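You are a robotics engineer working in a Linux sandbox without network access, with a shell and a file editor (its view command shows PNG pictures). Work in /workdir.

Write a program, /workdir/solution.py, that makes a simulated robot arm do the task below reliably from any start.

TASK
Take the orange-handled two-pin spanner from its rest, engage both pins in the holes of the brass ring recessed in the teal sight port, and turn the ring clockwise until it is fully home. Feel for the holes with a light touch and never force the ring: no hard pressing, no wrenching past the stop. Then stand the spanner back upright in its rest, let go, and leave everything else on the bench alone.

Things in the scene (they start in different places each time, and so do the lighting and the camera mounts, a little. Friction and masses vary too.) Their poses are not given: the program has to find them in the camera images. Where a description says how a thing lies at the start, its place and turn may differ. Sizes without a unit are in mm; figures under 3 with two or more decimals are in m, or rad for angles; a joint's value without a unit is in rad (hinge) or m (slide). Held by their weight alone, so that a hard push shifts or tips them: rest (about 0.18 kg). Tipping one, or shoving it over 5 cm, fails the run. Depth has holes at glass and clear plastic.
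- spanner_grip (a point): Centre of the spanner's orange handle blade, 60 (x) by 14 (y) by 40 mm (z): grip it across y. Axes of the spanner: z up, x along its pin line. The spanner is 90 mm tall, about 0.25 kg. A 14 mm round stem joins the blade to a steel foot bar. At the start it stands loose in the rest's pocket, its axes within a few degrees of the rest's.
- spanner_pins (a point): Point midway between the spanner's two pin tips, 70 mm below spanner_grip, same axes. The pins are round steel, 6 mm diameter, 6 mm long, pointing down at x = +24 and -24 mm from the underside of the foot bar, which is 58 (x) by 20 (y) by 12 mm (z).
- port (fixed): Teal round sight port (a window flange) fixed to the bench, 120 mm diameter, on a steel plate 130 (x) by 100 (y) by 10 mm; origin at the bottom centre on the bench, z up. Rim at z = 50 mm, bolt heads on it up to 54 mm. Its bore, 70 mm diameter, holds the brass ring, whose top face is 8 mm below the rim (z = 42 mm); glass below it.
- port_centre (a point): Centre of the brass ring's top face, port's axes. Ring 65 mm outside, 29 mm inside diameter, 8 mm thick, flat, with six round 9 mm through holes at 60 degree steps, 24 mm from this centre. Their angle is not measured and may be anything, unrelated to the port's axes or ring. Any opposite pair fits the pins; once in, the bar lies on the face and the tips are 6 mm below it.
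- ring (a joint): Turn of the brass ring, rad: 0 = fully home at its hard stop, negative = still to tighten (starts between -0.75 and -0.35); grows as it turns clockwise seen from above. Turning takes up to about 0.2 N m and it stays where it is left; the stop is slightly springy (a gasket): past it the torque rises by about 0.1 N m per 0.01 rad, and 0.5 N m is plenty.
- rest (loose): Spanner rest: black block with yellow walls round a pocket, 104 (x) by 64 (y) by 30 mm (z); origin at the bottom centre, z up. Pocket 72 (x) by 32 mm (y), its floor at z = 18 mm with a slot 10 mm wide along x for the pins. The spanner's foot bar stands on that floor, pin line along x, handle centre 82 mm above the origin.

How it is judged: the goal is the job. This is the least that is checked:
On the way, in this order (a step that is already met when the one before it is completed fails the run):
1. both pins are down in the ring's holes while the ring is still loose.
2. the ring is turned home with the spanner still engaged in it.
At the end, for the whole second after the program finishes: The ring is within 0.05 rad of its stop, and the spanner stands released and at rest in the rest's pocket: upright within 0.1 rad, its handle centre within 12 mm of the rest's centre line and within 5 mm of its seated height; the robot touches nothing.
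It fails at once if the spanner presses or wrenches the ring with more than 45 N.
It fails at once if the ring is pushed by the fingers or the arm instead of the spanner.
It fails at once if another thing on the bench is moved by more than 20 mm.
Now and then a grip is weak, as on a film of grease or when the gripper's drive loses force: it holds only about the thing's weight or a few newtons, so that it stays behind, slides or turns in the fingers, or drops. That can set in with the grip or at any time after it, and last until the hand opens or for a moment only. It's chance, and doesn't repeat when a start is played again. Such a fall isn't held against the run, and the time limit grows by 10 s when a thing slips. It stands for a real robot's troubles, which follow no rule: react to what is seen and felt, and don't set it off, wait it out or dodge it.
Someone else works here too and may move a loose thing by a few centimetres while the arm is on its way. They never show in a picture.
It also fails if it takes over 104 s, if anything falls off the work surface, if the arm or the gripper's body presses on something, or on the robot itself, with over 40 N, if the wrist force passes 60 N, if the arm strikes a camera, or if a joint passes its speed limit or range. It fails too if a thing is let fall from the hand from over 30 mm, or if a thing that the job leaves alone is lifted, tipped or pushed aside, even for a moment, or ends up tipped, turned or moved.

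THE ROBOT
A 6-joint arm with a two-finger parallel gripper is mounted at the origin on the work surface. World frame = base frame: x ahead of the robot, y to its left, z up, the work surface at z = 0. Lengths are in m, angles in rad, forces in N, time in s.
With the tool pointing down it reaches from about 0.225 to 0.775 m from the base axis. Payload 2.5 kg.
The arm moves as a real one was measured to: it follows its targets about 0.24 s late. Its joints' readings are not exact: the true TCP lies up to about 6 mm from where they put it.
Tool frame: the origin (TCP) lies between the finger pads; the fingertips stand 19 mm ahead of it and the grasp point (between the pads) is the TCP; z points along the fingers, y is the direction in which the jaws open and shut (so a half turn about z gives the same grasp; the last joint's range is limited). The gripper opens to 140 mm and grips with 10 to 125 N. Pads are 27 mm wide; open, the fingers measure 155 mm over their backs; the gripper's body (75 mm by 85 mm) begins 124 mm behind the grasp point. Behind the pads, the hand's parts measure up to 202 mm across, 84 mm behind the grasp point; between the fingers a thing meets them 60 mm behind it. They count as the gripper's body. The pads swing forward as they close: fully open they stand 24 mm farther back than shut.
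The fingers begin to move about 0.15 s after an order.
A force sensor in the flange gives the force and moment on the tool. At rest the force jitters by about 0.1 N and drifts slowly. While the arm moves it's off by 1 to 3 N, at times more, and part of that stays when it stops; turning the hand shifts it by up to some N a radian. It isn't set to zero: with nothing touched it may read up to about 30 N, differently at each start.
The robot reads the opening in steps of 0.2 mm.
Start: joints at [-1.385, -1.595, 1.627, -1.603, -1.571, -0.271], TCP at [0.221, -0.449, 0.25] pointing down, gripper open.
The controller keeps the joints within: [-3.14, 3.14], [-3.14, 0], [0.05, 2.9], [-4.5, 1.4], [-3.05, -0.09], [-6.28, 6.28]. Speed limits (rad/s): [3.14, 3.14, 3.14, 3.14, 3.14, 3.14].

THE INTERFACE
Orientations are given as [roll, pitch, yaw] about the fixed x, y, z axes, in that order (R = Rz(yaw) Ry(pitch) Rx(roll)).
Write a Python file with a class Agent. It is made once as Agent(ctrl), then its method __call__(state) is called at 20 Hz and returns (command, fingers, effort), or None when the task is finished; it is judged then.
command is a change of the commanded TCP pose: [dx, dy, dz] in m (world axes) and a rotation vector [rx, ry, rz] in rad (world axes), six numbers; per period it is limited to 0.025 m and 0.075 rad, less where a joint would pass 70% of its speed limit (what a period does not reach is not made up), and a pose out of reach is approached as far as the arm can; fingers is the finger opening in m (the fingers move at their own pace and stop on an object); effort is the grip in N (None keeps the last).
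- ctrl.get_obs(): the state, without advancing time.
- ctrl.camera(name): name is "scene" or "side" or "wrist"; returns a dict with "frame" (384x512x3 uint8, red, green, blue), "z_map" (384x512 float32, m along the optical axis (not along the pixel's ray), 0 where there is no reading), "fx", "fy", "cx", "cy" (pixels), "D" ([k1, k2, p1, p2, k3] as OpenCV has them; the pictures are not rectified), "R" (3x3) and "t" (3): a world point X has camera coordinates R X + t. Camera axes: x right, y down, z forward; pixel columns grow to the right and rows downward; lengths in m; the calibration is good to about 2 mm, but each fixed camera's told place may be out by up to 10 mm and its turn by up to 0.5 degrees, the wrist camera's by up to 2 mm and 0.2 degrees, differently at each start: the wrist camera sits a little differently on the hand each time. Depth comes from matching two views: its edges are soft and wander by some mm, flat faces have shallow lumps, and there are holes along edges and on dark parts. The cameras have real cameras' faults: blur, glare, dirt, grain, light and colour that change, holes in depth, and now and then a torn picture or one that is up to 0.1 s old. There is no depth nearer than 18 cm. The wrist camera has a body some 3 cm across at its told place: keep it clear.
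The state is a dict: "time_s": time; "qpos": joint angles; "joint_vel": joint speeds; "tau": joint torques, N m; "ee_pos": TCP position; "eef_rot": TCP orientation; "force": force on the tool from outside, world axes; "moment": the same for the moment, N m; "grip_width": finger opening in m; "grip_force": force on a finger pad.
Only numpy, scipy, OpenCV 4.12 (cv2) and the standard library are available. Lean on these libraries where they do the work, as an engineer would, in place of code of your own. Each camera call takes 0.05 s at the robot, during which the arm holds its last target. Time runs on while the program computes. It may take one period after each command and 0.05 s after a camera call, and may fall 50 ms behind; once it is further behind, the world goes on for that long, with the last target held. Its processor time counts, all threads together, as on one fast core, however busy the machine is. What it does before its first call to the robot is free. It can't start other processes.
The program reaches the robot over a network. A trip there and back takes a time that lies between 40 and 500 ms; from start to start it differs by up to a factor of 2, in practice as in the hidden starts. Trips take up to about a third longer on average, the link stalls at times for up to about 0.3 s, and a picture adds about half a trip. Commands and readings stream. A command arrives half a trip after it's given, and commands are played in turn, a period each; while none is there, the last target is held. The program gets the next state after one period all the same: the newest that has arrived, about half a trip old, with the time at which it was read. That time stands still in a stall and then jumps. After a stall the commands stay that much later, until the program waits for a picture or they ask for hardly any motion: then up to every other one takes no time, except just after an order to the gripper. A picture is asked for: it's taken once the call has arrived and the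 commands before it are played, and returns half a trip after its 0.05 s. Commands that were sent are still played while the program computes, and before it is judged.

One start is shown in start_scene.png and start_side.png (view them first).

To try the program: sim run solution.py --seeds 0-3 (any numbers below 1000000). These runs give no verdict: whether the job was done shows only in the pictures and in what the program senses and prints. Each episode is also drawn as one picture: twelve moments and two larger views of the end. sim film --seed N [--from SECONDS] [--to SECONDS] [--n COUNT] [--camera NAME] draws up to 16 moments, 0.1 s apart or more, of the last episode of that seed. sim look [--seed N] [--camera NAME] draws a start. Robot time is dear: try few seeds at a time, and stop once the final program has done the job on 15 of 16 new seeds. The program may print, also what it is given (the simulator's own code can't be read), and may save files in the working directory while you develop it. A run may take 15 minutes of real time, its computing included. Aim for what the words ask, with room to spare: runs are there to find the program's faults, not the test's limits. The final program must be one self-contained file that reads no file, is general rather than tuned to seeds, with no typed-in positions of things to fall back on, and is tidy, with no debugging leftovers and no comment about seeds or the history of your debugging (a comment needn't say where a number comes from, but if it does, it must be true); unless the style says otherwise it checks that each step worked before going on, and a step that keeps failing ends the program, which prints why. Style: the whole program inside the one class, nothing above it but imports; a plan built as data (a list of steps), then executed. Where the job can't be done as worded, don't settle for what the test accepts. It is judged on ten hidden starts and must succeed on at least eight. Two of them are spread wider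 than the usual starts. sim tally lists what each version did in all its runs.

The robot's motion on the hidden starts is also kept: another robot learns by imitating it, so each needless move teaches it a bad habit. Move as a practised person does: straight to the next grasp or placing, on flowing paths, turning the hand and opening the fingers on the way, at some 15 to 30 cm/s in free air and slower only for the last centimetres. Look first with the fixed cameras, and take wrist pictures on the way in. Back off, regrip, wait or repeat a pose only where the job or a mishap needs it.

View /workdir/start_scene.png

View /workdir/start_side.png

```bash
cd /workdir; ls -la; sim --help; sim run --help; sim look --help; sim film --help; nproc; python3 -c "import numpy,scipy,cv2;print(numpy.__version__,scipy.__version__,cv2.__version__)"; python3 -c "import matplotlib"
```

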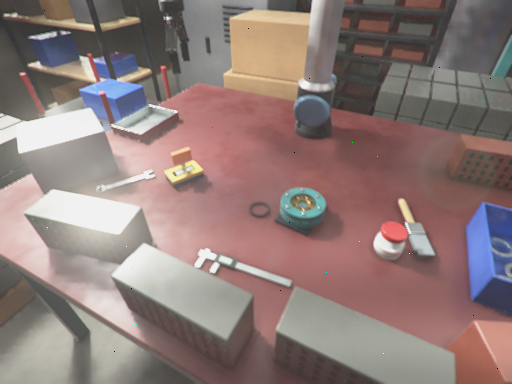

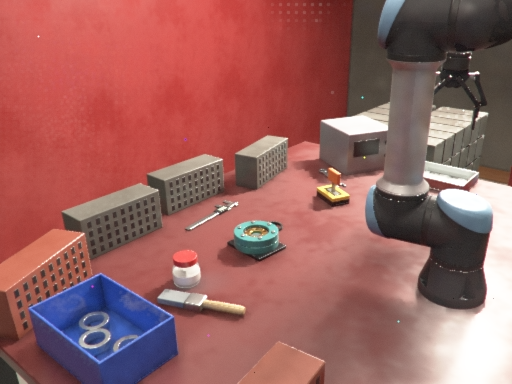

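```text
total 532
drwxr-xr-x  3 agent agent   4096 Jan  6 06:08 .
drwxr-xr-x 23 root  root    4096 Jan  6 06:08 ..
drwxr-xr-x  2 agent agent   4096 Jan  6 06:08 pics
-rw-r--r--  1 agent agent 266622 Jan  1  1970 start_scene.png
-rw-r--r--  1 agent agent 261771 Jan  1  1970 start_side.png
usage: sim [-h] {run,look,film,tally} ...

positional arguments:
  {run,look,film,tally}

options:
  -h, --help            show this help message and exit
usage: sim run [-h] [--seeds SEEDS] [--film] program

positional arguments:
  program

options:
  -h, --help     show this help message and exit
  --seeds SEEDS
  --film
usage: sim look [-h] [--seed SEED] [--camera CAMERA]

options:
  -h, --help       show this help message and exit
  --seed SEED
  --camera CAMERA
usage: sim film [-h] [--seed SEED] [--from START] [--to STOP] [--n N]
                [--camera CAMERA]

options:
  -h, --help       show this help message and exit
  --seed SEED
  --from START
  --to STOP
  --n N
  --camera CAMERA
4
2.3.5 1.16.1 4.12.0
Traceback (most recent call last):
  File "<string>", line 1, in <module>
    import matplotlib
ModuleNotFoundError: No module named 'matplotlib'
```

```bash
cd /workdir; for s in 1 2 3; do sim look --seed $s; done; sim look --seed 1 --camera wrist; ls pics; sim tally
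```

```text
picture: /workdir/pics/look_1.png
picture: /workdir/pics/look_2.png
picture: /workdir/pics/look_3.png
picture: /workdir/pics/look_4.png
look_1.png
look_2.png
look_3.png
look_4.png
no runs yet
```

View /workdir/pics/look_1.png

View /workdir/pics/look_2.png

View /workdir/pics/look_3.png

View /workdir/pics/look_4.png

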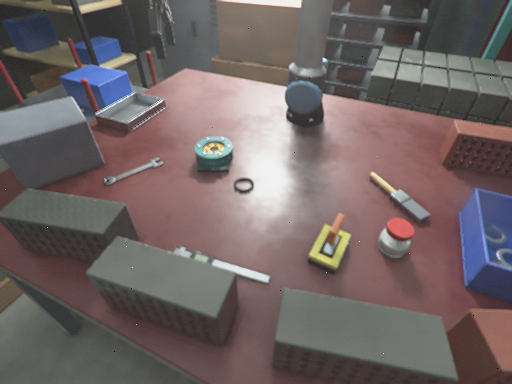

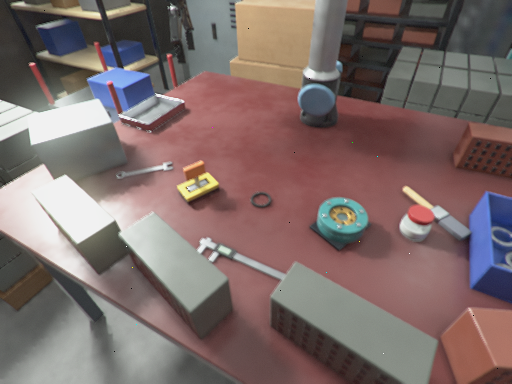

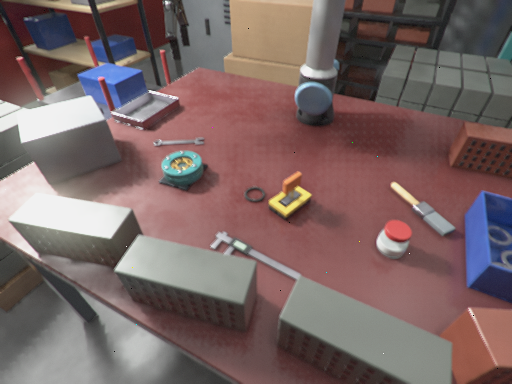

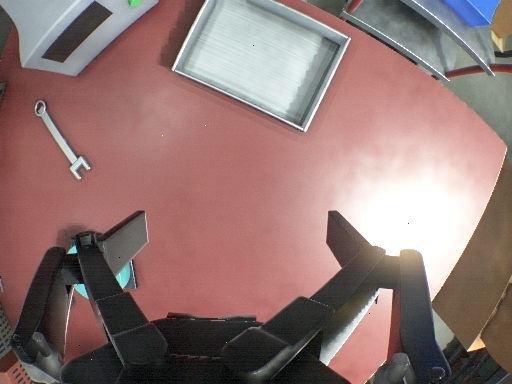

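```bash
cd /workdir; mkdir -p data; cat > probe.py <<'E'
import numpy as np, pickle, time, os
class Agent:
    def __init__(s,ctrl):
        s.c=ctrl
    def __call__(s,st):
        np.set_printoptions(precision=4,suppress=True)
        d={}
        for n in ['scene','side','wrist']:
            d[n]=s.c.camera(n); print(n,s.c.get_obs()['time_s'])
        d['st']=st
        k=len(os.listdir('/workdir/data'))
        pickle.dump(d,open(f'/workdir/data/p{k}_{os.getpid()}.pkl','wb'))
        print(st)
        for n in ['scene','side','wrist']:
            print(n,{k:v for k,v in d[n].items() if k not in('frame','z_map')})
        return None
E
sim run probe.py --seeds 0-3; ls data
```

```text
seed 0: ran (2.04 s)
  peaks (forces smoothed over 0.04 s; joint_speed as a share of its limit): {'wrist_N': 0.03, 'joint_speed': 0.0}
  printed:
    scene 0.1833
    side 0.4333
    wrist 0.675
    {'time_s': 0.0, 'qpos': array([-1.3853, -1.5945,  1.6272, -1.6035, -1.5708, -0.2713]), 'joint_vel': array([ 0.0007, -0.0003, -0.0012, -0.0006, -0.0008, -0.0002]), 'tau': array([  0.0031, -22.7626, -23.6917,  -2.627 ,   0.0063,   0.0015]), 'ee_pos': array([ 0.2205, -0.4487,  0.2502]), 'eef_rot': array([ 3.1416, -0.    , -1.114 ]), 'force': array([ 2.9453,  4.8116, -8.0052]), 'moment': array([ 0.1491, -0.024 ,  0.041 ]), 'grip_force': 0.0, 'grip_width': 0.140008}
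    scene {'fx': 292.944, 'fy': 292.98400000000004, 'cx': 257.092, 'cy': 187.996, 'D': array([-0.033 ,  0.0374,  0.0003, -0.0001, -0.013 ]), 'R': array([[-0.4629,  0.8863,  0.0107],
           [ 0.6034,  0.324 , -0.7287],
           [-0.6493, -0.3308, -0.6848]]), 't': array([ 0.2224, -0.281 ,  1.1867])}
    side {'fx': 484.05333333333334, 'fy': 484.05333333333334, 'cx': 268.94, 'cy': 202.91333333333333, 'D': array([-0.0024,  0.    ,  0.    ,  0.    ,  0.    ]), 'R': array([[-0.7645, -0.6444,  0.017 ],
           [-0.2668,  0.2923, -0.9184],
           [ 0.5869, -0.7066, -0.3954]]), 't': array([0.4317, 0.2017, 1.1011])}
    wrist {'fx': 277.344, 'fy': 277.0, 'cx': 255.5, 'cy': 191.5, 'D': array([-0.1986,  0.02  ,  0.    ,  0.    ,  0.    ]), 'R': array([[-0.8973, -0.4413, -0.0009],
           [-0.4317,  0.8772,  0.2101],
           [-0.0919,  0.1889, -0.9777]]), 't': array([-0.0125,  0.4609,  0.5646])}
seed 1: ran (1.82 s)
  peaks (forces smoothed over 0.04 s; joint_speed as a share of its limit): {'wrist_N': 0.03, 'joint_speed': 0.0}
  printed:
    scene 0.1333
    side 0.3
    wrist 0.475
    {'time_s': 0.0, 'qpos': array([-1.3853, -1.5945,  1.6272, -1.6035, -1.5708, -0.2713]), 'joint_vel': array([-0.0002,  0.0003, -0.001 , -0.0001,  0.0016,  0.0009]), 'tau': array([  0.004 , -22.7676, -23.6898,  -2.6264,   0.0105,   0.0036]), 'ee_pos': array([ 0.2205, -0.4487,  0.2502]), 'eef_rot': array([ 3.1416, -0.    , -1.114 ]), 'force': array([ 0.4819, -5.1925, -2.0806]), 'moment': array([ 0.0122,  0.0063, -0.0032]), 'grip_force': 0.0, 'grip_width': 0.140008}
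    scene {'fx': 292.944, 'fy': 292.98400000000004, 'cx': 257.092, 'cy': 187.996, 'D': array([-0.033 ,  0.0374,  0.0003, -0.0001, -0.013 ]), 'R': array([[-0.4179,  0.9084,  0.0083],
           [ 0.6068,  0.286 , -0.7416],
           [-0.6761, -0.3049, -0.6708]]), 't': array([ 0.1913, -0.2941,  1.1672])}
    side {'fx': 484.05333333333334, 'fy': 484.05333333333334, 'cx': 268.94, 'cy': 202.91333333333333, 'D': array([-0.0024,  0.    ,  0.    ,  0.    ,  0.    ]), 'R': array([[-0.7776, -0.6285, -0.0192],
           [-0.2374,  0.3219, -0.9165],
           [ 0.5822, -0.7081, -0.3995]]), 't': array([0.4433, 0.1879, 1.12  ])}
    wrist {'fx': 277.344, 'fy': 277.0, 'cx': 255.5, 'cy': 191.5, 'D': array([-0.1986,  0.02  ,  0.    ,  0.    ,  0.    ]), 'R': array([[-0.8973, -0.4413, -0.0009],
           [-0.4317,  0.8772,  0.2101],
           [-0.0919,  0.1889, -0.9777]]), 't': array([-0.0125,  0.4609,  0.5646])}
seed 2: ran (2.06 s)
  peaks (forces smoothed over 0.04 s; joint_speed as a share of its limit): {'wrist_N': 0.03, 'joint_speed': 0.0}
  printed:
    scene 0.1833
    side 0.4417
    wrist 0.6917
    {'time_s': 0.0, 'qpos': array([-1.3853, -1.5945,  1.6272, -1.6035, -1.5708, -0.2713]), 'joint_vel': array([-0.0003, -0.0005,  0.0009,  0.0004,  0.001 , -0.0011]), 'tau': array([  0.0031, -22.771 , -23.6918,  -2.6271,   0.0066,  -0.0028]), 'ee_pos': array([ 0.2205, -0.4487,  0.2502]), 'eef_rot': array([ 3.1416, -0.    , -1.114 ]), 'force': array([-0.2278, -1.4808, -7.031 ]), 'moment': array([ 0.0485, -0.1026,  0.0208]), 'grip_force': 0.0, 'grip_width': 0.140008}
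    scene {'fx': 292.944, 'fy': 292.98400000000004, 'cx': 257.092, 'cy': 187.996, 'D': array([-0.033 ,  0.0374,  0.0003, -0.0001, -0.013 ]), 'R': array([[-0.4678,  0.8837, -0.0147],
           [ 0.5989,  0.3047, -0.7406],
           [-0.65  , -0.3553, -0.6718]]), 't': array([ 0.2436, -0.2907,  1.1893])}
    side {'fx': 484.05333333333334, 'fy': 484.05333333333334, 'cx': 268.94, 'cy': 202.91333333333333, 'D': array([-0.0024,  0.    ,  0.    ,  0.    ,  0.    ]), 'R': array([[-0.7677, -0.6408,  0.0009],
           [-0.2591,  0.3091, -0.915 ],
           [ 0.5861, -0.7027, -0.4034]]), 't': array([0.4478, 0.212 , 1.133 ])}
    wrist {'fx': 277.344, 'fy': 277.0, 'cx': 255.5, 'cy': 191.5, 'D': array([-0.1986,  0.02  ,  0.    ,  0.    ,  0.    ]), 'R': array([[-0.8973, -0.4413, -0.0009],
           [-0.4317,  0.8772,  0.2101],
           [-0.0919,  0.1889, -0.9777]]), 't': array([-0.0125,  0.4609,  0.5646])}
seed 3: ran (1.91 s)
  peaks (forces smoothed over 0.04 s; joint_speed as a share of its limit): {'wrist_N': 0.03, 'joint_speed': 0.0}
  printed:
    scene 0.15
    side 0.3583
    wrist 0.5583
    {'time_s': 0.0, 'qpos': array([-1.3853, -1.5945,  1.6272, -1.6035, -1.5708, -0.2713]), 'joint_vel': array([-0.0006,  0.0007,  0.0002,  0.0007,  0.    , -0.0008]), 'tau': array([ -0.0001, -22.7767, -23.6927,  -2.6228,   0.0085,  -0.0006]), 'ee_pos': array([ 0.2205, -0.4487,  0.2502]), 'eef_rot': array([ 3.1416, -0.    , -1.114 ]), 'force': array([2.4552, 0.3952, 1.0205]), 'moment': array([-0.0072, -0.0328,  0.0234]), 'grip_force': 0.0, 'grip_width': 0.140008}
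    scene {'fx': 292.944, 'fy': 292.98400000000004, 'cx': 257.092, 'cy': 187.996, 'D': array([-0.033 ,  0.0374,  0.0003, -0.0001, -0.013 ]), 'R': array([[-0.4534,  0.8913, -0.0078],
           [ 0.6062,  0.302 , -0.7357],
           [-0.6534, -0.3383, -0.6772]]), 't': array([ 0.2352, -0.2953,  1.1876])}
    side {'fx': 484.05333333333334, 'fy': 484.05333333333334, 'cx': 268.94, 'cy': 202.91333333333333, 'D': array([-0.0024,  0.    ,  0.    ,  0.    ,  0.    ]), 'R': array([[-0.774 , -0.6331,  0.0127],
           [-0.2424,  0.2777, -0.9296],
           [ 0.585 , -0.7225, -0.3685]]), 't': array([0.4221, 0.2192, 1.133 ])}
    wrist {'fx': 277.344, 'fy': 277.0, 'cx': 255.5, 'cy': 191.5, 'D': array([-0.1986,  0.02  ,  0.    ,  0.    ,  0.    ]), 'R': array([[-0.8973, -0.4413, -0.0009],
           [-0.4317,  0.8772,  0.2101],
           [-0.0919,  0.1889, -0.9777]]), 't': array([-0.0125,  0.4609,  0.5646])}
4 run
p0_1144.pkl
p1_1141.pkl
p2_1142.pkl
p3_1139.pkl
```

```bash
cd /workdir; cat > an.py <<'E'
import pickle,glob,numpy as np,cv2
from scipy.spatial.transform import Rotation as Ro
np.set_printoptions(precision=4,suppress=True)
def cloud(c):
    K=np.array([[c['fx'],0,c['cx']],[0,c['fy'],c['cy']],[0,0,1]])
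    u,v=np.meshgrid(np.arange(512),np.arange(384))
    n=cv2.undistortPointsIter(np.stack([u,v],-1).reshape(-1,1,2).astype(np.float32),K,c['D'],None,None,(3,20,1e-6)).reshape(384,512,2)
    z=c['z_map']
    P=np.dstack([n*z[...,None],z])
    return (P-c['t'])@c['R']
if __name__=='__main__':
  rows=[]
  for f in sorted(glob.glob('data/p*.pkl')):
    d=pickle.load(open(f,'rb'))
    st=d['st'];Rt=Ro.from_euler('xyz',st['eef_rot']).as_matrix()
    w=d['wrist'];C=-w['R'].T@w['t']
    print(Rt.T@(C-st['ee_pos']), (w['R']@Rt).T)
    row=[]
    for n in['scene','side','wrist']:
        c=d[n];print(n,-c['R'].T@c['t'])
        P=cloud(c)
        h=cv2.applyColorMap(np.clip((P[...,2]+.02)/.14*255,0,255).astype(np.uint8),cv2.COLORMAP_JET);h[c['z_map']==0]=0
        row.append(h)
        hsv=cv2.cvtColor(c['frame'],cv2.COLOR_RGB2HSV)
    rows.append(np.hstack(row))
  cv2.imwrite('pics/a.png',np.vstack(rows[:3]))
E
python3 an.py
```

View /workdir/pics/a.png

```text
[ 0.0692  0.0128 -0.205 ] [[ 0.0003 -0.9777 -0.2101]
 [ 1.      0.0005 -0.0009]
 [ 0.0009 -0.2101  0.9777]]
scene [1.0616 0.2813 0.5889]
side [-0.2829  1.025   0.6158]
wrist [ 0.2396 -0.5165  0.4552]
[ 0.0692  0.0128 -0.205 ] [[ 0.0003 -0.9777 -0.2101]
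 [ 1.      0.0005 -0.0009]
 [ 0.0009 -0.2101  0.9777]]
scene [1.0475 0.2662 0.5633]
side [-0.2627  1.0112  0.6281]
wrist [ 0.2396 -0.5165  0.4552]
[ 0.0692  0.0128 -0.205 ] [[ 0.0003 -0.9777 -0.2101]
 [ 1.      0.0005 -0.0009]
 [ 0.0009 -0.2101  0.9777]]
scene [1.061  0.2958 0.5873]
side [-0.2653  1.0176  0.6506]
wrist [ 0.2396 -0.5165  0.4552]
[ 0.0692  0.0128 -0.205 ] [[ 0.0003 -0.9777 -0.2101]
 [ 1.      0.0005 -0.0009]
 [ 0.0009 -0.2101  0.9777]]
scene [1.043  0.2864 0.6055]
side [-0.2624  0.9973  0.6132]
wrist [ 0.2396 -0.5165  0.4552]
```

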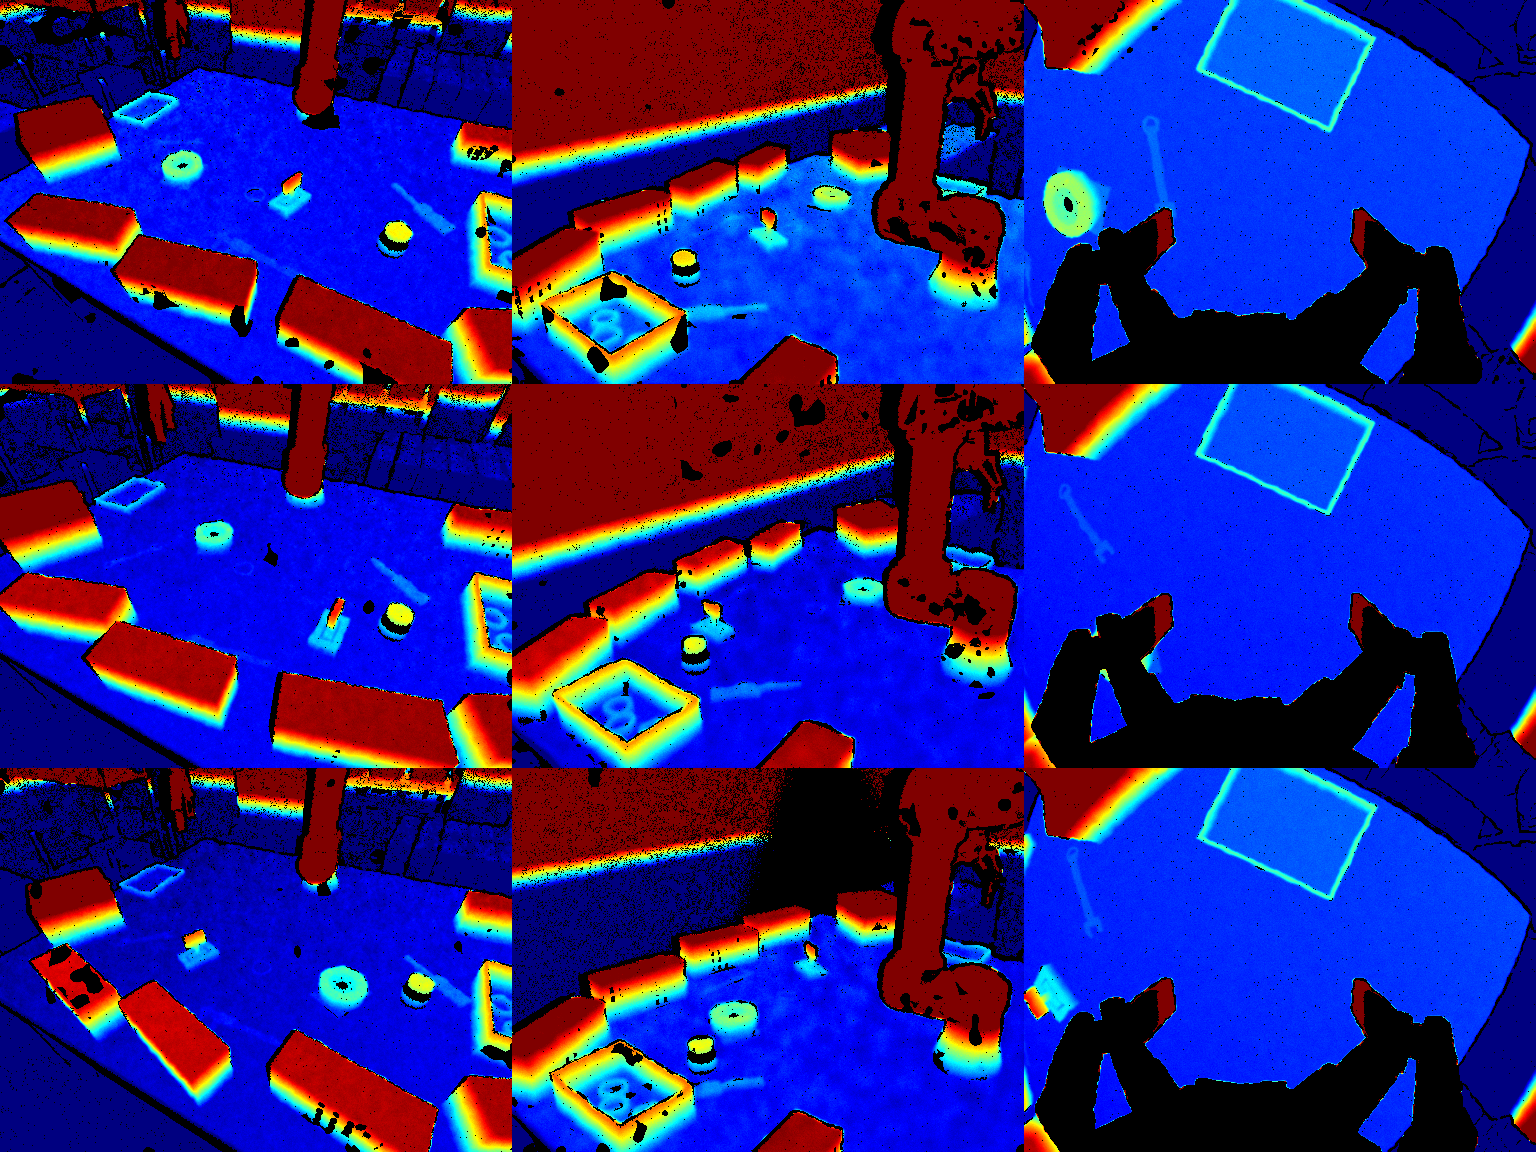

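```bash
cd /workdir; cat > an2.py <<'E'
from an import *
rows=[]
for f in sorted(glob.glob('data/p*.pkl')):
    d=pickle.load(open(f,'rb'))
    row=[]
    for n in['scene','side']:
        c=d[n];P=cloud(c);hsv=cv2.cvtColor(c['frame'],cv2.COLOR_RGB2HSV)
        r=np.hypot(P[...,0],P[...,1])
        ok=(c['z_map']>0)&(r>.2)&(r<.8)&(P[...,2]>.01)&(P[...,2]<.13)
        for nm,lo,hi in[('teal',75,100),('yel',20,38),('or',5,19)]:
            m=ok&(hsv[...,0]>=lo)&(hsv[...,0]<=hi)&(hsv[...,1]>80)
            k,l,s,ce=cv2.connectedComponentsWithStats(m.astype(np.uint8))
            for i in range(1,k):
                if s[i,4]>40:
                    print(f[5:7],n,nm,s[i,4],np.median(P[l==i],0),np.percentile(hsv[l==i],[10,50,90],axis=0).T.ravel())
                    if nm!='or' and s[i,4]>120 and len(row)<6:
                        row.append(cv2.resize(cv2.getRectSubPix(c['frame'],(80,80),tuple(ce[i])),None,fx=3,fy=3,interpolation=cv2.INTER_CUBIC))
    while len(row)<6: row.append(np.zeros((240,240,3),np.uint8))
    rows.append(np.hstack(row))
cv2.imwrite('pics/a.png',np.vstack(rows)[...,::-1])
E
python3 an2.py
cat > ex.py <<'E'
import numpy as np, pickle, cv2, os, time
from scipy.spatial.transform import Rotation as Ro
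def cloud(c):
    K=np.array([[c['fx'],0,c['cx']],[0,c['fy'],c['cy']],[0,0,1]])
    u,v=np.meshgrid(np.arange(512),np.arange(384))
    n=cv2.undistortPoints(np.stack([u,v],-1).reshape(-1,1,2).astype(np.float32),K,c['D']).reshape(384,512,2)
    z=c['z_map']
    return (np.dstack([n*z[...,None],z])-c['t'])@c['R']
def blob(c,P,lo,hi,z0,z1,rad=.8):
    hsv=cv2.cvtColor(c['frame'],cv2.COLOR_RGB2HSV);r=np.hypot(P[...,0],P[...,1])
    m=(c['z_map']>0)&(r>.2)&(r<rad)&(P[...,2]>z0)&(P[...,2]<z1)&(hsv[...,0]>=lo)&(hsv[...,0]<=hi)&(hsv[...,1]>80)
    k,l,s,ce=cv2.connectedComponentsWithStats(cv2.dilate(m.astype(np.uint8),np.ones((5,5))))
    return P[m&(l==1+np.argmax(s[1:,4]))]
def rect(p):
    (x,y),(a,b),t=cv2.minAreaRect((p[:,:2]*1000).astype(np.float32))
    print('rect',x,y,a,b,t,np.median(p[:,2]))
    return np.array([x,y])/1000,np.radians(t+(90 if b>a else 0))
class Agent:
    def __init__(s,ctrl):
        s.c=ctrl;s.g=s.run();s.log=[];s.pics=[];s.w=.14;s.e=30
    def __call__(s,st):
        s.st=st
        if not s.log: s.p=st['ee_pos'].copy();s.yaw=st['eef_rot'][2]
        s.log.append(dict(st,cmd=np.r_[s.p,s.yaw],w=s.w))
        try: d=next(s.g)
        except StopIteration:
            pickle.dump((s.log,s.pics),open('/workdir/data/ex.pkl','wb'));return None
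        s.p=s.p+d[:3];s.yaw+=d[3]
        return np.r_[d[:3],0,0,d[3]],s.w,s.e
    def pic(s,n='wrist'):
        c=s.c.camera(n);s.pics.append(dict(c,name=n,st=s.c.get_obs(),cmd=np.r_[s.p,s.yaw]));return c
    def wait(s,t):
        for i in range(int(t*20)): yield np.zeros(4)
    def go(s,p,yaw,v=.2):
        d=np.r_[np.array(p)-s.p,yaw-s.yaw];n=int(20*max(np.linalg.norm(d[:3])/v*1.5,abs(d[3])*1.5,.4))
        u=np.linspace(0,1,n+1);u=u*u*(3-2*u)
        for k in np.diff(u): yield d*k
    def run(s):
        c=s.pic('scene');P=cloud(c)
        rest,a=rect(blob(c,P,20,38,.015,.04));port,_=rect(blob(c,P,75,100,.04,.06))
        a=s.yaw+(a-s.yaw+np.pi/2)%np.pi-np.pi/2
        s.w=.06
        yield from s.go([*rest,.22],a); s.pic()
        yield from s.wait(.6); s.pic()
        yield from s.go([*rest,.14],a); yield from s.wait(.6); c=s.pic();P=cloud(c)
        h,b=rect(blob(c,P,4,19,.095,.115));b=a+(b-a+np.pi/2)%np.pi-np.pi/2
        yield from s.go([*h,.13],b);yield from s.go([*h,.087],b,.08);yield from s.wait(.6);s.pic()
        s.w=0;yield from s.wait(1.2);s.pic()
        yield from s.go([*h,.16],b,.1);yield from s.wait(.6);s.pic()
        ex=np.array([np.cos(b),np.sin(b)])
        yield from s.go([*(port-.05*ex),.16],b);yield from s.wait(.6);c=s.pic();P=cloud(c)
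        port,_=rect(blob(c,P,75,100,.044,.06))
        yield from s.go([*(port-.025*ex),.15],b);yield from s.wait(.6);s.pic()
        yield from s.go([*port,.16],b);yield from s.wait(.6);s.pic()
        yield from s.go([*port,.13],b);yield from s.wait(.6);s.pic()
        f0=s.st['force'].copy()
        while s.st['force'][2]-f0[2]<2 and s.p[2]>.1: yield np.array([0,0,-.0002,0])
        yield from s.wait(1);s.pic()
        yield from s.go([*port,.16],b,.1)
        yield from s.go([*(h-.04*ex),.16],b);yield from s.wait(.6);s.pic()
        yield from s.go([*h,.13],b);yield from s.wait(.6);s.pic()
        yield from s.go([*h,.095],b,.06);yield from s.wait(.6)
        f0=s.st['force'].copy()
        while s.st['force'][2]-f0[2]<3.5 and s.p[2]>.075: yield np.array([0,0,-.0003,0])
        yield from s.wait(.6)
        s.w=.06;yield from s.wait(.8)
        yield from s.go([*h,.16],b);yield from s.wait(.6);s.pic()
E
sim run ex.py --seeds 0
```

View /workdir/pics/a.png

```text
p0 scene teal 480 [ 0.5578 -0.2205  0.0477] [ 89.  90.  91.  83.  99. 108.  81. 204. 220.]
p0 scene yel 96 [ 0.531  -0.2598  0.0403] [ 20.  21.  24.  88. 108. 118. 155. 219. 237.]
p0 scene yel 490 [0.5322 0.1075 0.027 ] [ 21.  26.  28. 112. 125. 143. 167. 237. 241.]
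p0 scene or 1211 [0.0999 0.5415 0.1026] [  5.   6.   6.  95. 113. 137.  88. 144. 164.]
p0 scene or 248 [0.5209 0.1021 0.0847] [  8.  10.  16. 127. 153. 170. 128. 148. 241.]
p0 scene or 71 [0.5365 0.1254 0.0155] [ 10.  17.  19. 107. 135. 146.  66. 100. 128.]
p0 side yel 53 [ 0.5369 -0.2648  0.0544] [ 20.   21.   31.   86.4 105.  155.4  71.4 121.  239.4]
p0 side yel 245 [0.5032 0.108  0.0359] [ 20.   22.   23.  138.  150.  165.6 182.8 247.  254. ]
p0 side or 1476 [ 0.5382 -0.4946  0.0347] [  7.   9.  12.  86. 100. 123.  51.  76. 200.]
p0 side or 175 [ 0.6522 -0.3227  0.0128] [  7.    7.   10.  100.  118.  132.   80.  166.  176.6]
p0 side or 47 [0.7938 0.0771 0.0969] [ 14.   16.   17.4  81.   84.  109.4  65.   92.   98. ]
p0 side or 204 [0.7478 0.0176 0.0119] [  6.    6.    9.7  97.3 131.  136.  113.3 142.5 150. ]
p0 side or 1463 [0.5159 0.018  0.014 ] [  6.   7.  17. 119. 132. 203.  62. 145. 169.]
p0 side or 48 [0.7899 0.0922 0.0124] [  6.    8.   15.   86.7 124.5 140.4  68.7  97.5 118.9]
p0 side or 204 [0.6654 0.0896 0.013 ] [  5.    6.    8.  125.  137.  144.   72.6 138.  146.7]
p0 side or 157 [0.7478 0.2022 0.0114] [  5.    6.    6.  132.  137.  142.  111.6 139.  142. ]
p0 side or 52 [ 0.4381 -0.0755  0.0109] [  7.    8.    8.  110.  114.  118.9 165.  174.  177. ]
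p0 side or 43 [ 0.362  -0.1145  0.011 ] [  8.    9.    9.  101.  103.  106.8 183.2 189.  194. ]
p0 side or 110 [ 0.2851 -0.1088  0.0114] [  9.   10.   10.   90.   95.  103.1 187.  194.  203.1]
p0 side or 61 [ 0.2113 -0.1271  0.0118] [ 10.  11.  12.  82.  85.  89. 207. 216. 221.]
p0 side or 115 [0.2918 0.0287 0.0108] [  8.   9.   9. 102. 104. 113. 169. 175. 180.]
p0 side or 82 [0.2095 0.1151 0.0109] [  7.    8.    9.  101.  107.  117.  152.  160.  166.9]
p0 side or 457 [0.3363 0.3839 0.0176] [  9.   15.   17.  105.  130.  150.4  71.2 156.  240. ]
p0 side or 44 [0.4176 0.4315 0.0156] [  5.    6.    8.   90.9 132.5 142.  122.3 128.  136. ]
p0 side or 2887 [0.0707 0.5502 0.1215] [  8.    9.    9.  130.  135.  142.  119.6 159.  166.4]
p1 scene yel 761 [0.629  0.2555 0.0247] [ 25.  29.  30.  94. 102. 113. 124. 210. 221.]
p1 scene or 623 [0.0786 0.5717 0.1164] [  5.   6.   7.  91.  95.  99. 174. 183. 190.]
p1 scene or 250 [0.0967 0.4941 0.0622] [  5.    5.    6.   98.9 107.  112.  102.9 153.  159.1]
p1 scene or 212 [0.6224 0.2524 0.0941] [  9.   11.   13.9  94.  119.  145.  124.1 190.  222. ]
p1 side teal 639 [ 0.3752 -0.1422  0.0368] [ 83.  85.  86.  91. 109. 126.  41. 105. 129.]
p1 side yel 49 [ 0.4064 -0.1981  0.0351] [ 20.   22.   28.   94.8 111.  132.4  58.8  87.  104.4]
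p1 side yel 501 [0.5858 0.2606 0.023 ] [ 22.  26.  27. 128. 148. 178.  66. 125. 155.]
p1 side or 209 [0.5922 0.2541 0.0751] [  8.    9.   11.  169.  198.  210.2  74.   80.  121. ]
p1 side or 43 [0.6222 0.2806 0.0127] [  7.2  14.   19.  148.2 184.  228.8  21.   34.   68.6]
p1 side or 112 [0.3149 0.3479 0.0121] [ 16.   18.   18.   96.  105.  108.  173.1 194.  203. ]
p1 side or 2842 [0.0666 0.5428 0.1155] [  7.   8.   8. 118. 125. 128. 128. 137. 142.]
p2 scene teal 907 [0.5504 0.2423 0.0406] [ 88.  89.  90.  88. 103. 109. 112. 211. 219.]
p2 scene yel 225 [ 0.5707 -0.1496  0.0171] [ 21.   27.   30.   85.  109.  146.  172.4 237.  241. ]
p2 scene yel 199 [0.5105 0.2463 0.0332] [ 20.   21.   24.   92.  117.  124.  159.2 216.  235. ]
p2 scene or 1198 [0.0964 0.5503 0.0923] [  5.   6.   7.  92. 107. 132.  98. 150. 184.]
p2 scene or 227 [ 0.5823 -0.1649  0.0722] [  9.   10.   15.  120.2 165.  170.  160.6 167.  222. ]
p2 side teal 833 [0.5064 0.2798 0.0428] [ 86.  88.  94.  85.  96. 108.  72.  92. 198.]
p2 side yel 215 [ 0.5918 -0.1541  0.0271] [ 20.   25.   29.   87.  106.  149.  166.4 250.  255. ]
p2 side or 120 [ 0.5917 -0.1571  0.077 ] [  8.    9.   14.  135.6 181.  192.1 147.  161.  211.1]
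p2 side or 137 [ 0.5615 -0.1371  0.0167] [  8.   15.   18.  139.6 161.  179.4  51.2 133.  169. ]
p2 side or 105 [0.551  0.2364 0.0423] [ 16.   17.   19.  103.  121.  136.  125.2 190.  220. ]
p2 side or 199 [0.3399 0.4181 0.0143] [ 14.   16.   18.   88.  101.  113.  170.8 215.  247. ]
p2 side or 2139 [0.0831 0.5479 0.1169] [  5.   6.   6. 107. 111. 114. 174. 187. 196.]
p3 scene teal 1130 [0.6587 0.2461 0.0588] [ 83.  89.  94.  87. 105. 126. 154. 205. 219.]
p3 scene yel 271 [ 0.5839 -0.1545  0.036 ] [ 22.  30.  30.  85. 106. 138. 144. 237. 241.]
p3 scene yel 50 [ 0.5931 -0.1914  0.0327] [ 21.   29.   30.   85.9  98.  126.1 196.8 236.  241. ]
p3 scene yel 238 [0.6371 0.2538 0.0515] [ 20.   24.   28.   90.  113.  135.3 168.4 215.  232. ]
p3 scene or 74 [-0.1809  0.2125  0.0145] [  6.   11.   16.  102.  127.5 179.8 103.3 117.5 135.4]
p3 scene or 307 [0.0947 0.4979 0.0735] [  6.   9.  16.  95. 119. 158. 120. 158. 183.]
p3 scene or 47 [0.0067 0.2883 0.0142] [  5.6  11.   17.4  89.  129.  216.6  85.2 103.  115.8]
p3 scene or 81 [0.1082 0.5729 0.0998] [  7.  11.  17. 100. 128. 189.  94. 119. 132.]
p3 scene or 62 [0.1466 0.2496 0.0128] [  5.    9.   15.9  93.6 120.  153.5 122.1 145.5 163.9]
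p3 scene or 66 [0.2201 0.1916 0.0139] [  5.    9.   14.5  89.5 113.  138.5 150.5 165.  178. ]
p3 scene or 54 [0.1198 0.3029 0.0133] [  5.3   9.5  13.   91.3 113.  149.1 123.3 147.  161.7]
p3 scene or 68 [0.13   0.4692 0.0139] [  6.   10.   16.   89.7 114.  149.8 137.  150.  163.3]
p3 scene or 134 [ 0.591  -0.166   0.0921] [  6.3  12.   17.  110.3 134.5 176.  147.3 167.  238. ]
p3 scene or 55 [0.3115 0.1371 0.0118] [  5.    9.   16.6  89.4 108.  133.6 155.4 167.  179. ]
p3 scene or 42 [0.1028 0.6372 0.0457] [  5.1  10.   16.   92.1 118.  186.4 102.1 115.5 129.9]
p3 scene or 73 [0.1166 0.6521 0.0157] [  7.   11.   17.   94.6 129.  189.4 106.2 126.  146. ]
p3 scene or 44 [0.2169 0.454  0.0126] [  6.3  10.   16.7  91.3 112.  140.4 142.6 155.  167. ]
p3 scene or 45 [0.2828 0.44   0.0133] [  5.    9.   15.   92.8 108.  136.2 136.4 144.  159.2]
p3 scene or 63 [0.2826 0.5274 0.0136] [  5.2  10.   15.8  88.4 107.  131.8 125.4 139.  150. ]
p3 side teal 531 [0.6166 0.2709 0.0303] [ 81.  84.  86.  84.  97. 108.  63. 133. 169.]
p3 side yel 51 [ 0.5835 -0.1691  0.0138] [ 21.  24.  26.  83.  94. 120. 121. 217. 255.]
p3 side yel 60 [0.6577 0.238  0.0237] [ 20.   21.5  27.1  94.6 117.5 141.1  84.  156.5 228.9]
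p3 side or 54 [ 0.5546 -0.511   0.0704] [  8.   12.   14.   84.   99.5 117.8  47.3  54.   64. ]
p3 side or 175 [ 0.5851 -0.1743  0.0646] [  9.   10.   11.  118.8 190.  195.6 124.8 139.  150.6]
p3 side or 41 [0.6703 0.2465 0.0249] [ 17.  19.  19.  95. 119. 166. 126. 165. 194.]
p3 side or 2427 [0.0712 0.5422 0.1096] [  7.   8.   8.  89. 104. 114. 181. 192. 203.]
seed 0: stopped at 8.17 s: the force at the wrist passed 60 N (8.17 s)
  peaks (forces smoothed over 0.04 s; joint_speed as a share of its limit): {'wrist_N': 66.39, 'joint_speed': 0.23}
  printed:
    rect 568.1304931640625 -185.10740661621094 129.8863525390625 80.91444396972656 13.354459762573242 0.03522370072400958
    rect 642.0982055664062 252.9581756591797 122.1787338256836 116.46315002441406 27.52609634399414 0.05811449937640726
    rect 525.5770263671875 -562.06298828125 49.923831939697266 0.7721776962280273 64.61274719238281 0.10700309171912958
seed 0 drawn, picture: /workdir/pics/film_5_0.png
1 run
```

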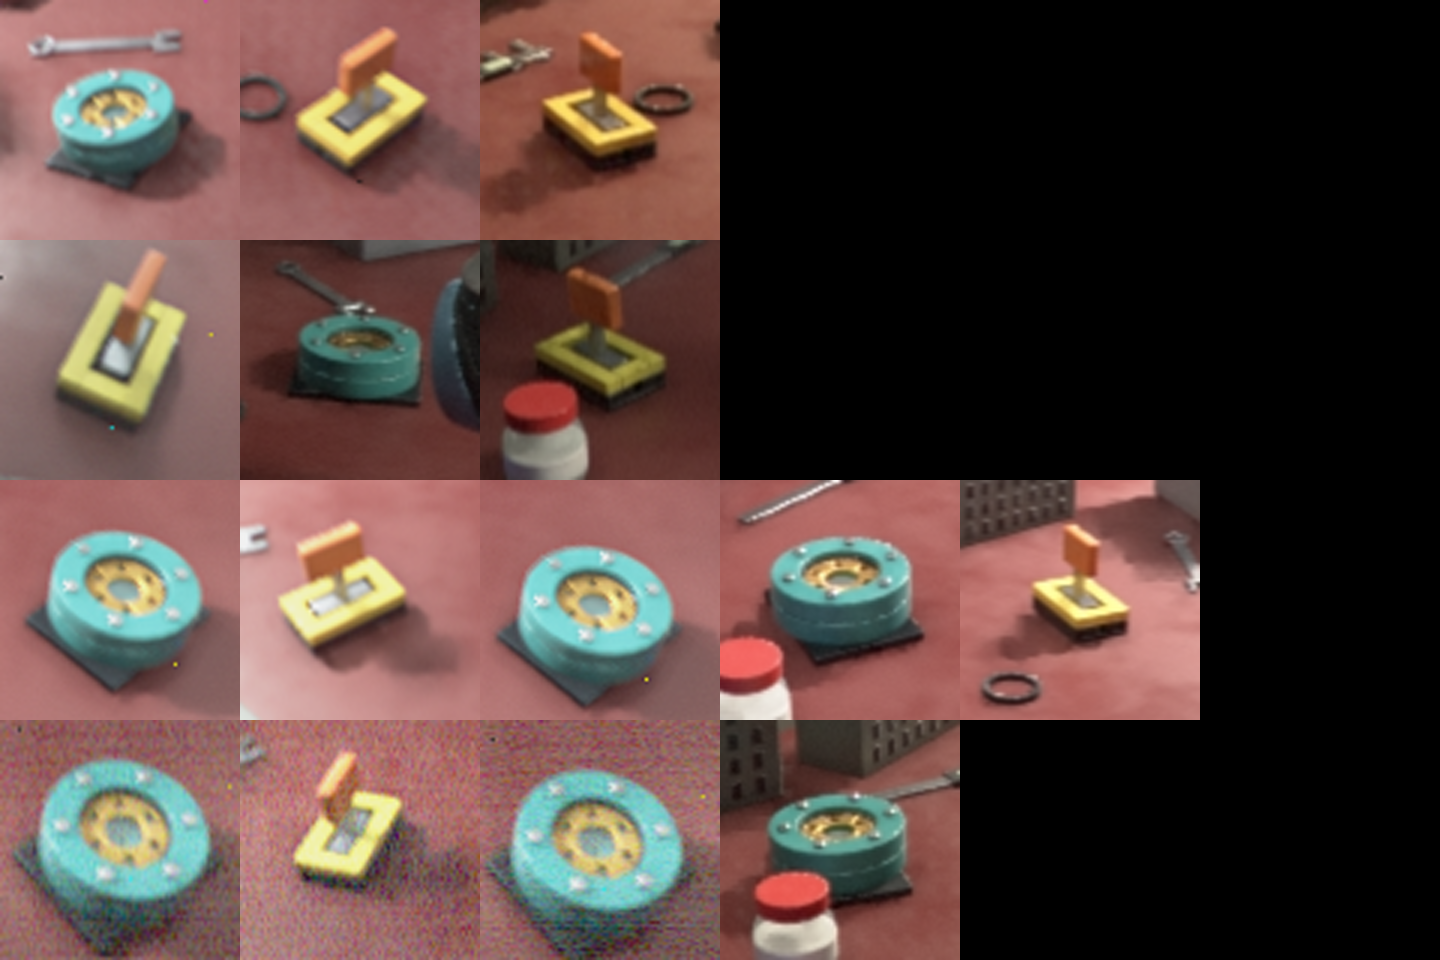

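```bash
cd /workdir; python3 - <<'E'
s=open('ex.py').read()
s=s.replace("def blob(c,P,lo,hi,z0,z1,rad=.8):","def blob(c,P,lo,hi,z0,z1,near=None,rad=.8):")
s=s.replace("    k,l,s,ce=","    if near is not None: m=(c['z_map']>0)&(np.linalg.norm(P[...,:2]-near,axis=2)<.08)&(P[...,2]>z0)&(P[...,2]<z1)\n    k,l,s,ce=")
s=s.replace("blob(c,P,4,19,.095,.115)","blob(c,P,4,19,.09,.115,rest)").replace("blob(c,P,75,100,.044,.06)","blob(c,P,75,100,.04,.06,port)")
s=s.replace("cmd=np.r_[s.p,s.yaw]));return c","cmd=np.r_[s.p,s.yaw]));pickle.dump((s.log,s.pics),open('/workdir/data/ex.pkl','wb'));return c")
s=s.replace("        yield from s.go([*h,.13],b);yield from s.go([*h,.087]","        if np.linalg.norm(h-rest)>.03: return\n        yield from s.go([*h,.13],b);yield from s.go([*h,.087]")
open('ex.py','w').write(s)
E
sim run ex.py --seeds 0
cat > an3.py <<'E'
from an import *
log,pics=pickle.load(open('data/ex.pkl','rb'))
ims=[p['frame'] for p in pics[1:]]
while len(ims)%3: ims.append(ims[0]*0)
cv2.imwrite('pics/a.png',np.vstack([np.hstack(ims[i:i+3]) for i in range(0,len(ims),3)])[...,::-1])
E
python3 an3.py
```

View /workdir/pics/a.png

```text
seed 0: ran (37.08 s, 0.08 s of it while the program computed)
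  peaks (forces smoothed over 0.04 s; joint_speed as a share of its limit): {'wrist_N': 22.82, 'joint_speed': 0.14}
  printed:
    rect 568.1304931640625 -185.10740661621094 129.8863525390625 80.91444396972656 13.354459762573242 0.03522370072400958
    rect 642.0982055664062 252.9581756591797 122.1787338256836 116.46315002441406 27.52609634399414 0.05811449937640726
    rect 581.9400024414062 -171.2616729736328 63.23485565185547 15.875282287597656 14.881240844726562 0.10466595255738188
    rect 645.6394653320312 258.2730712890625 121.4742660522461 122.16260528564453 1.4186549186706543 0.05311162549131574
seed 0 drawn, picture: /workdir/pics/film_6_0.png
1 run
```

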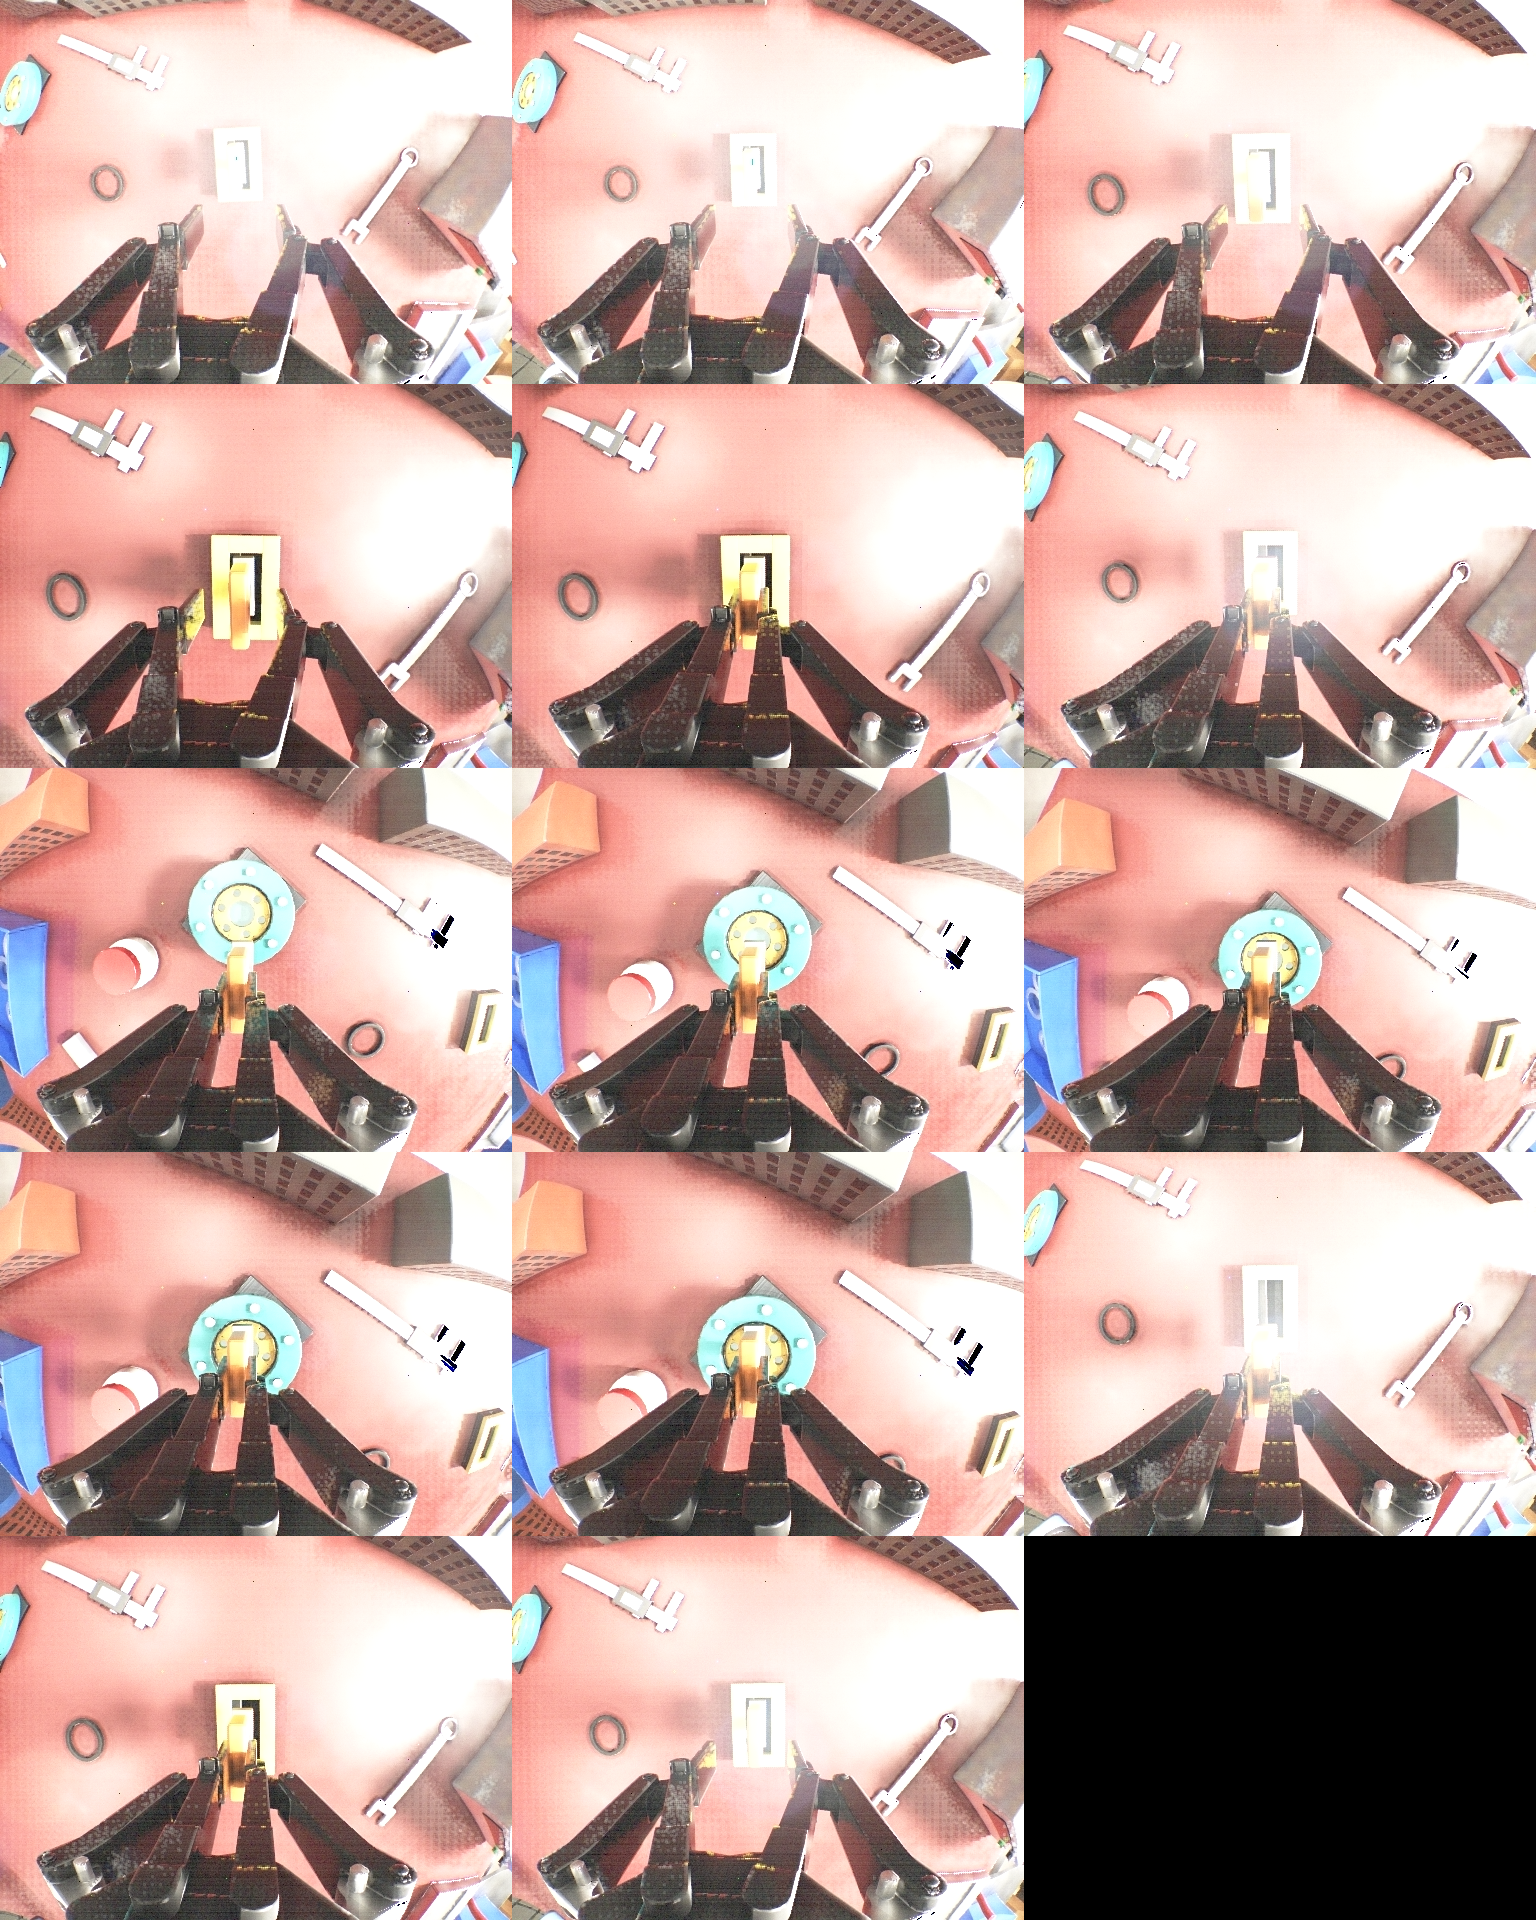

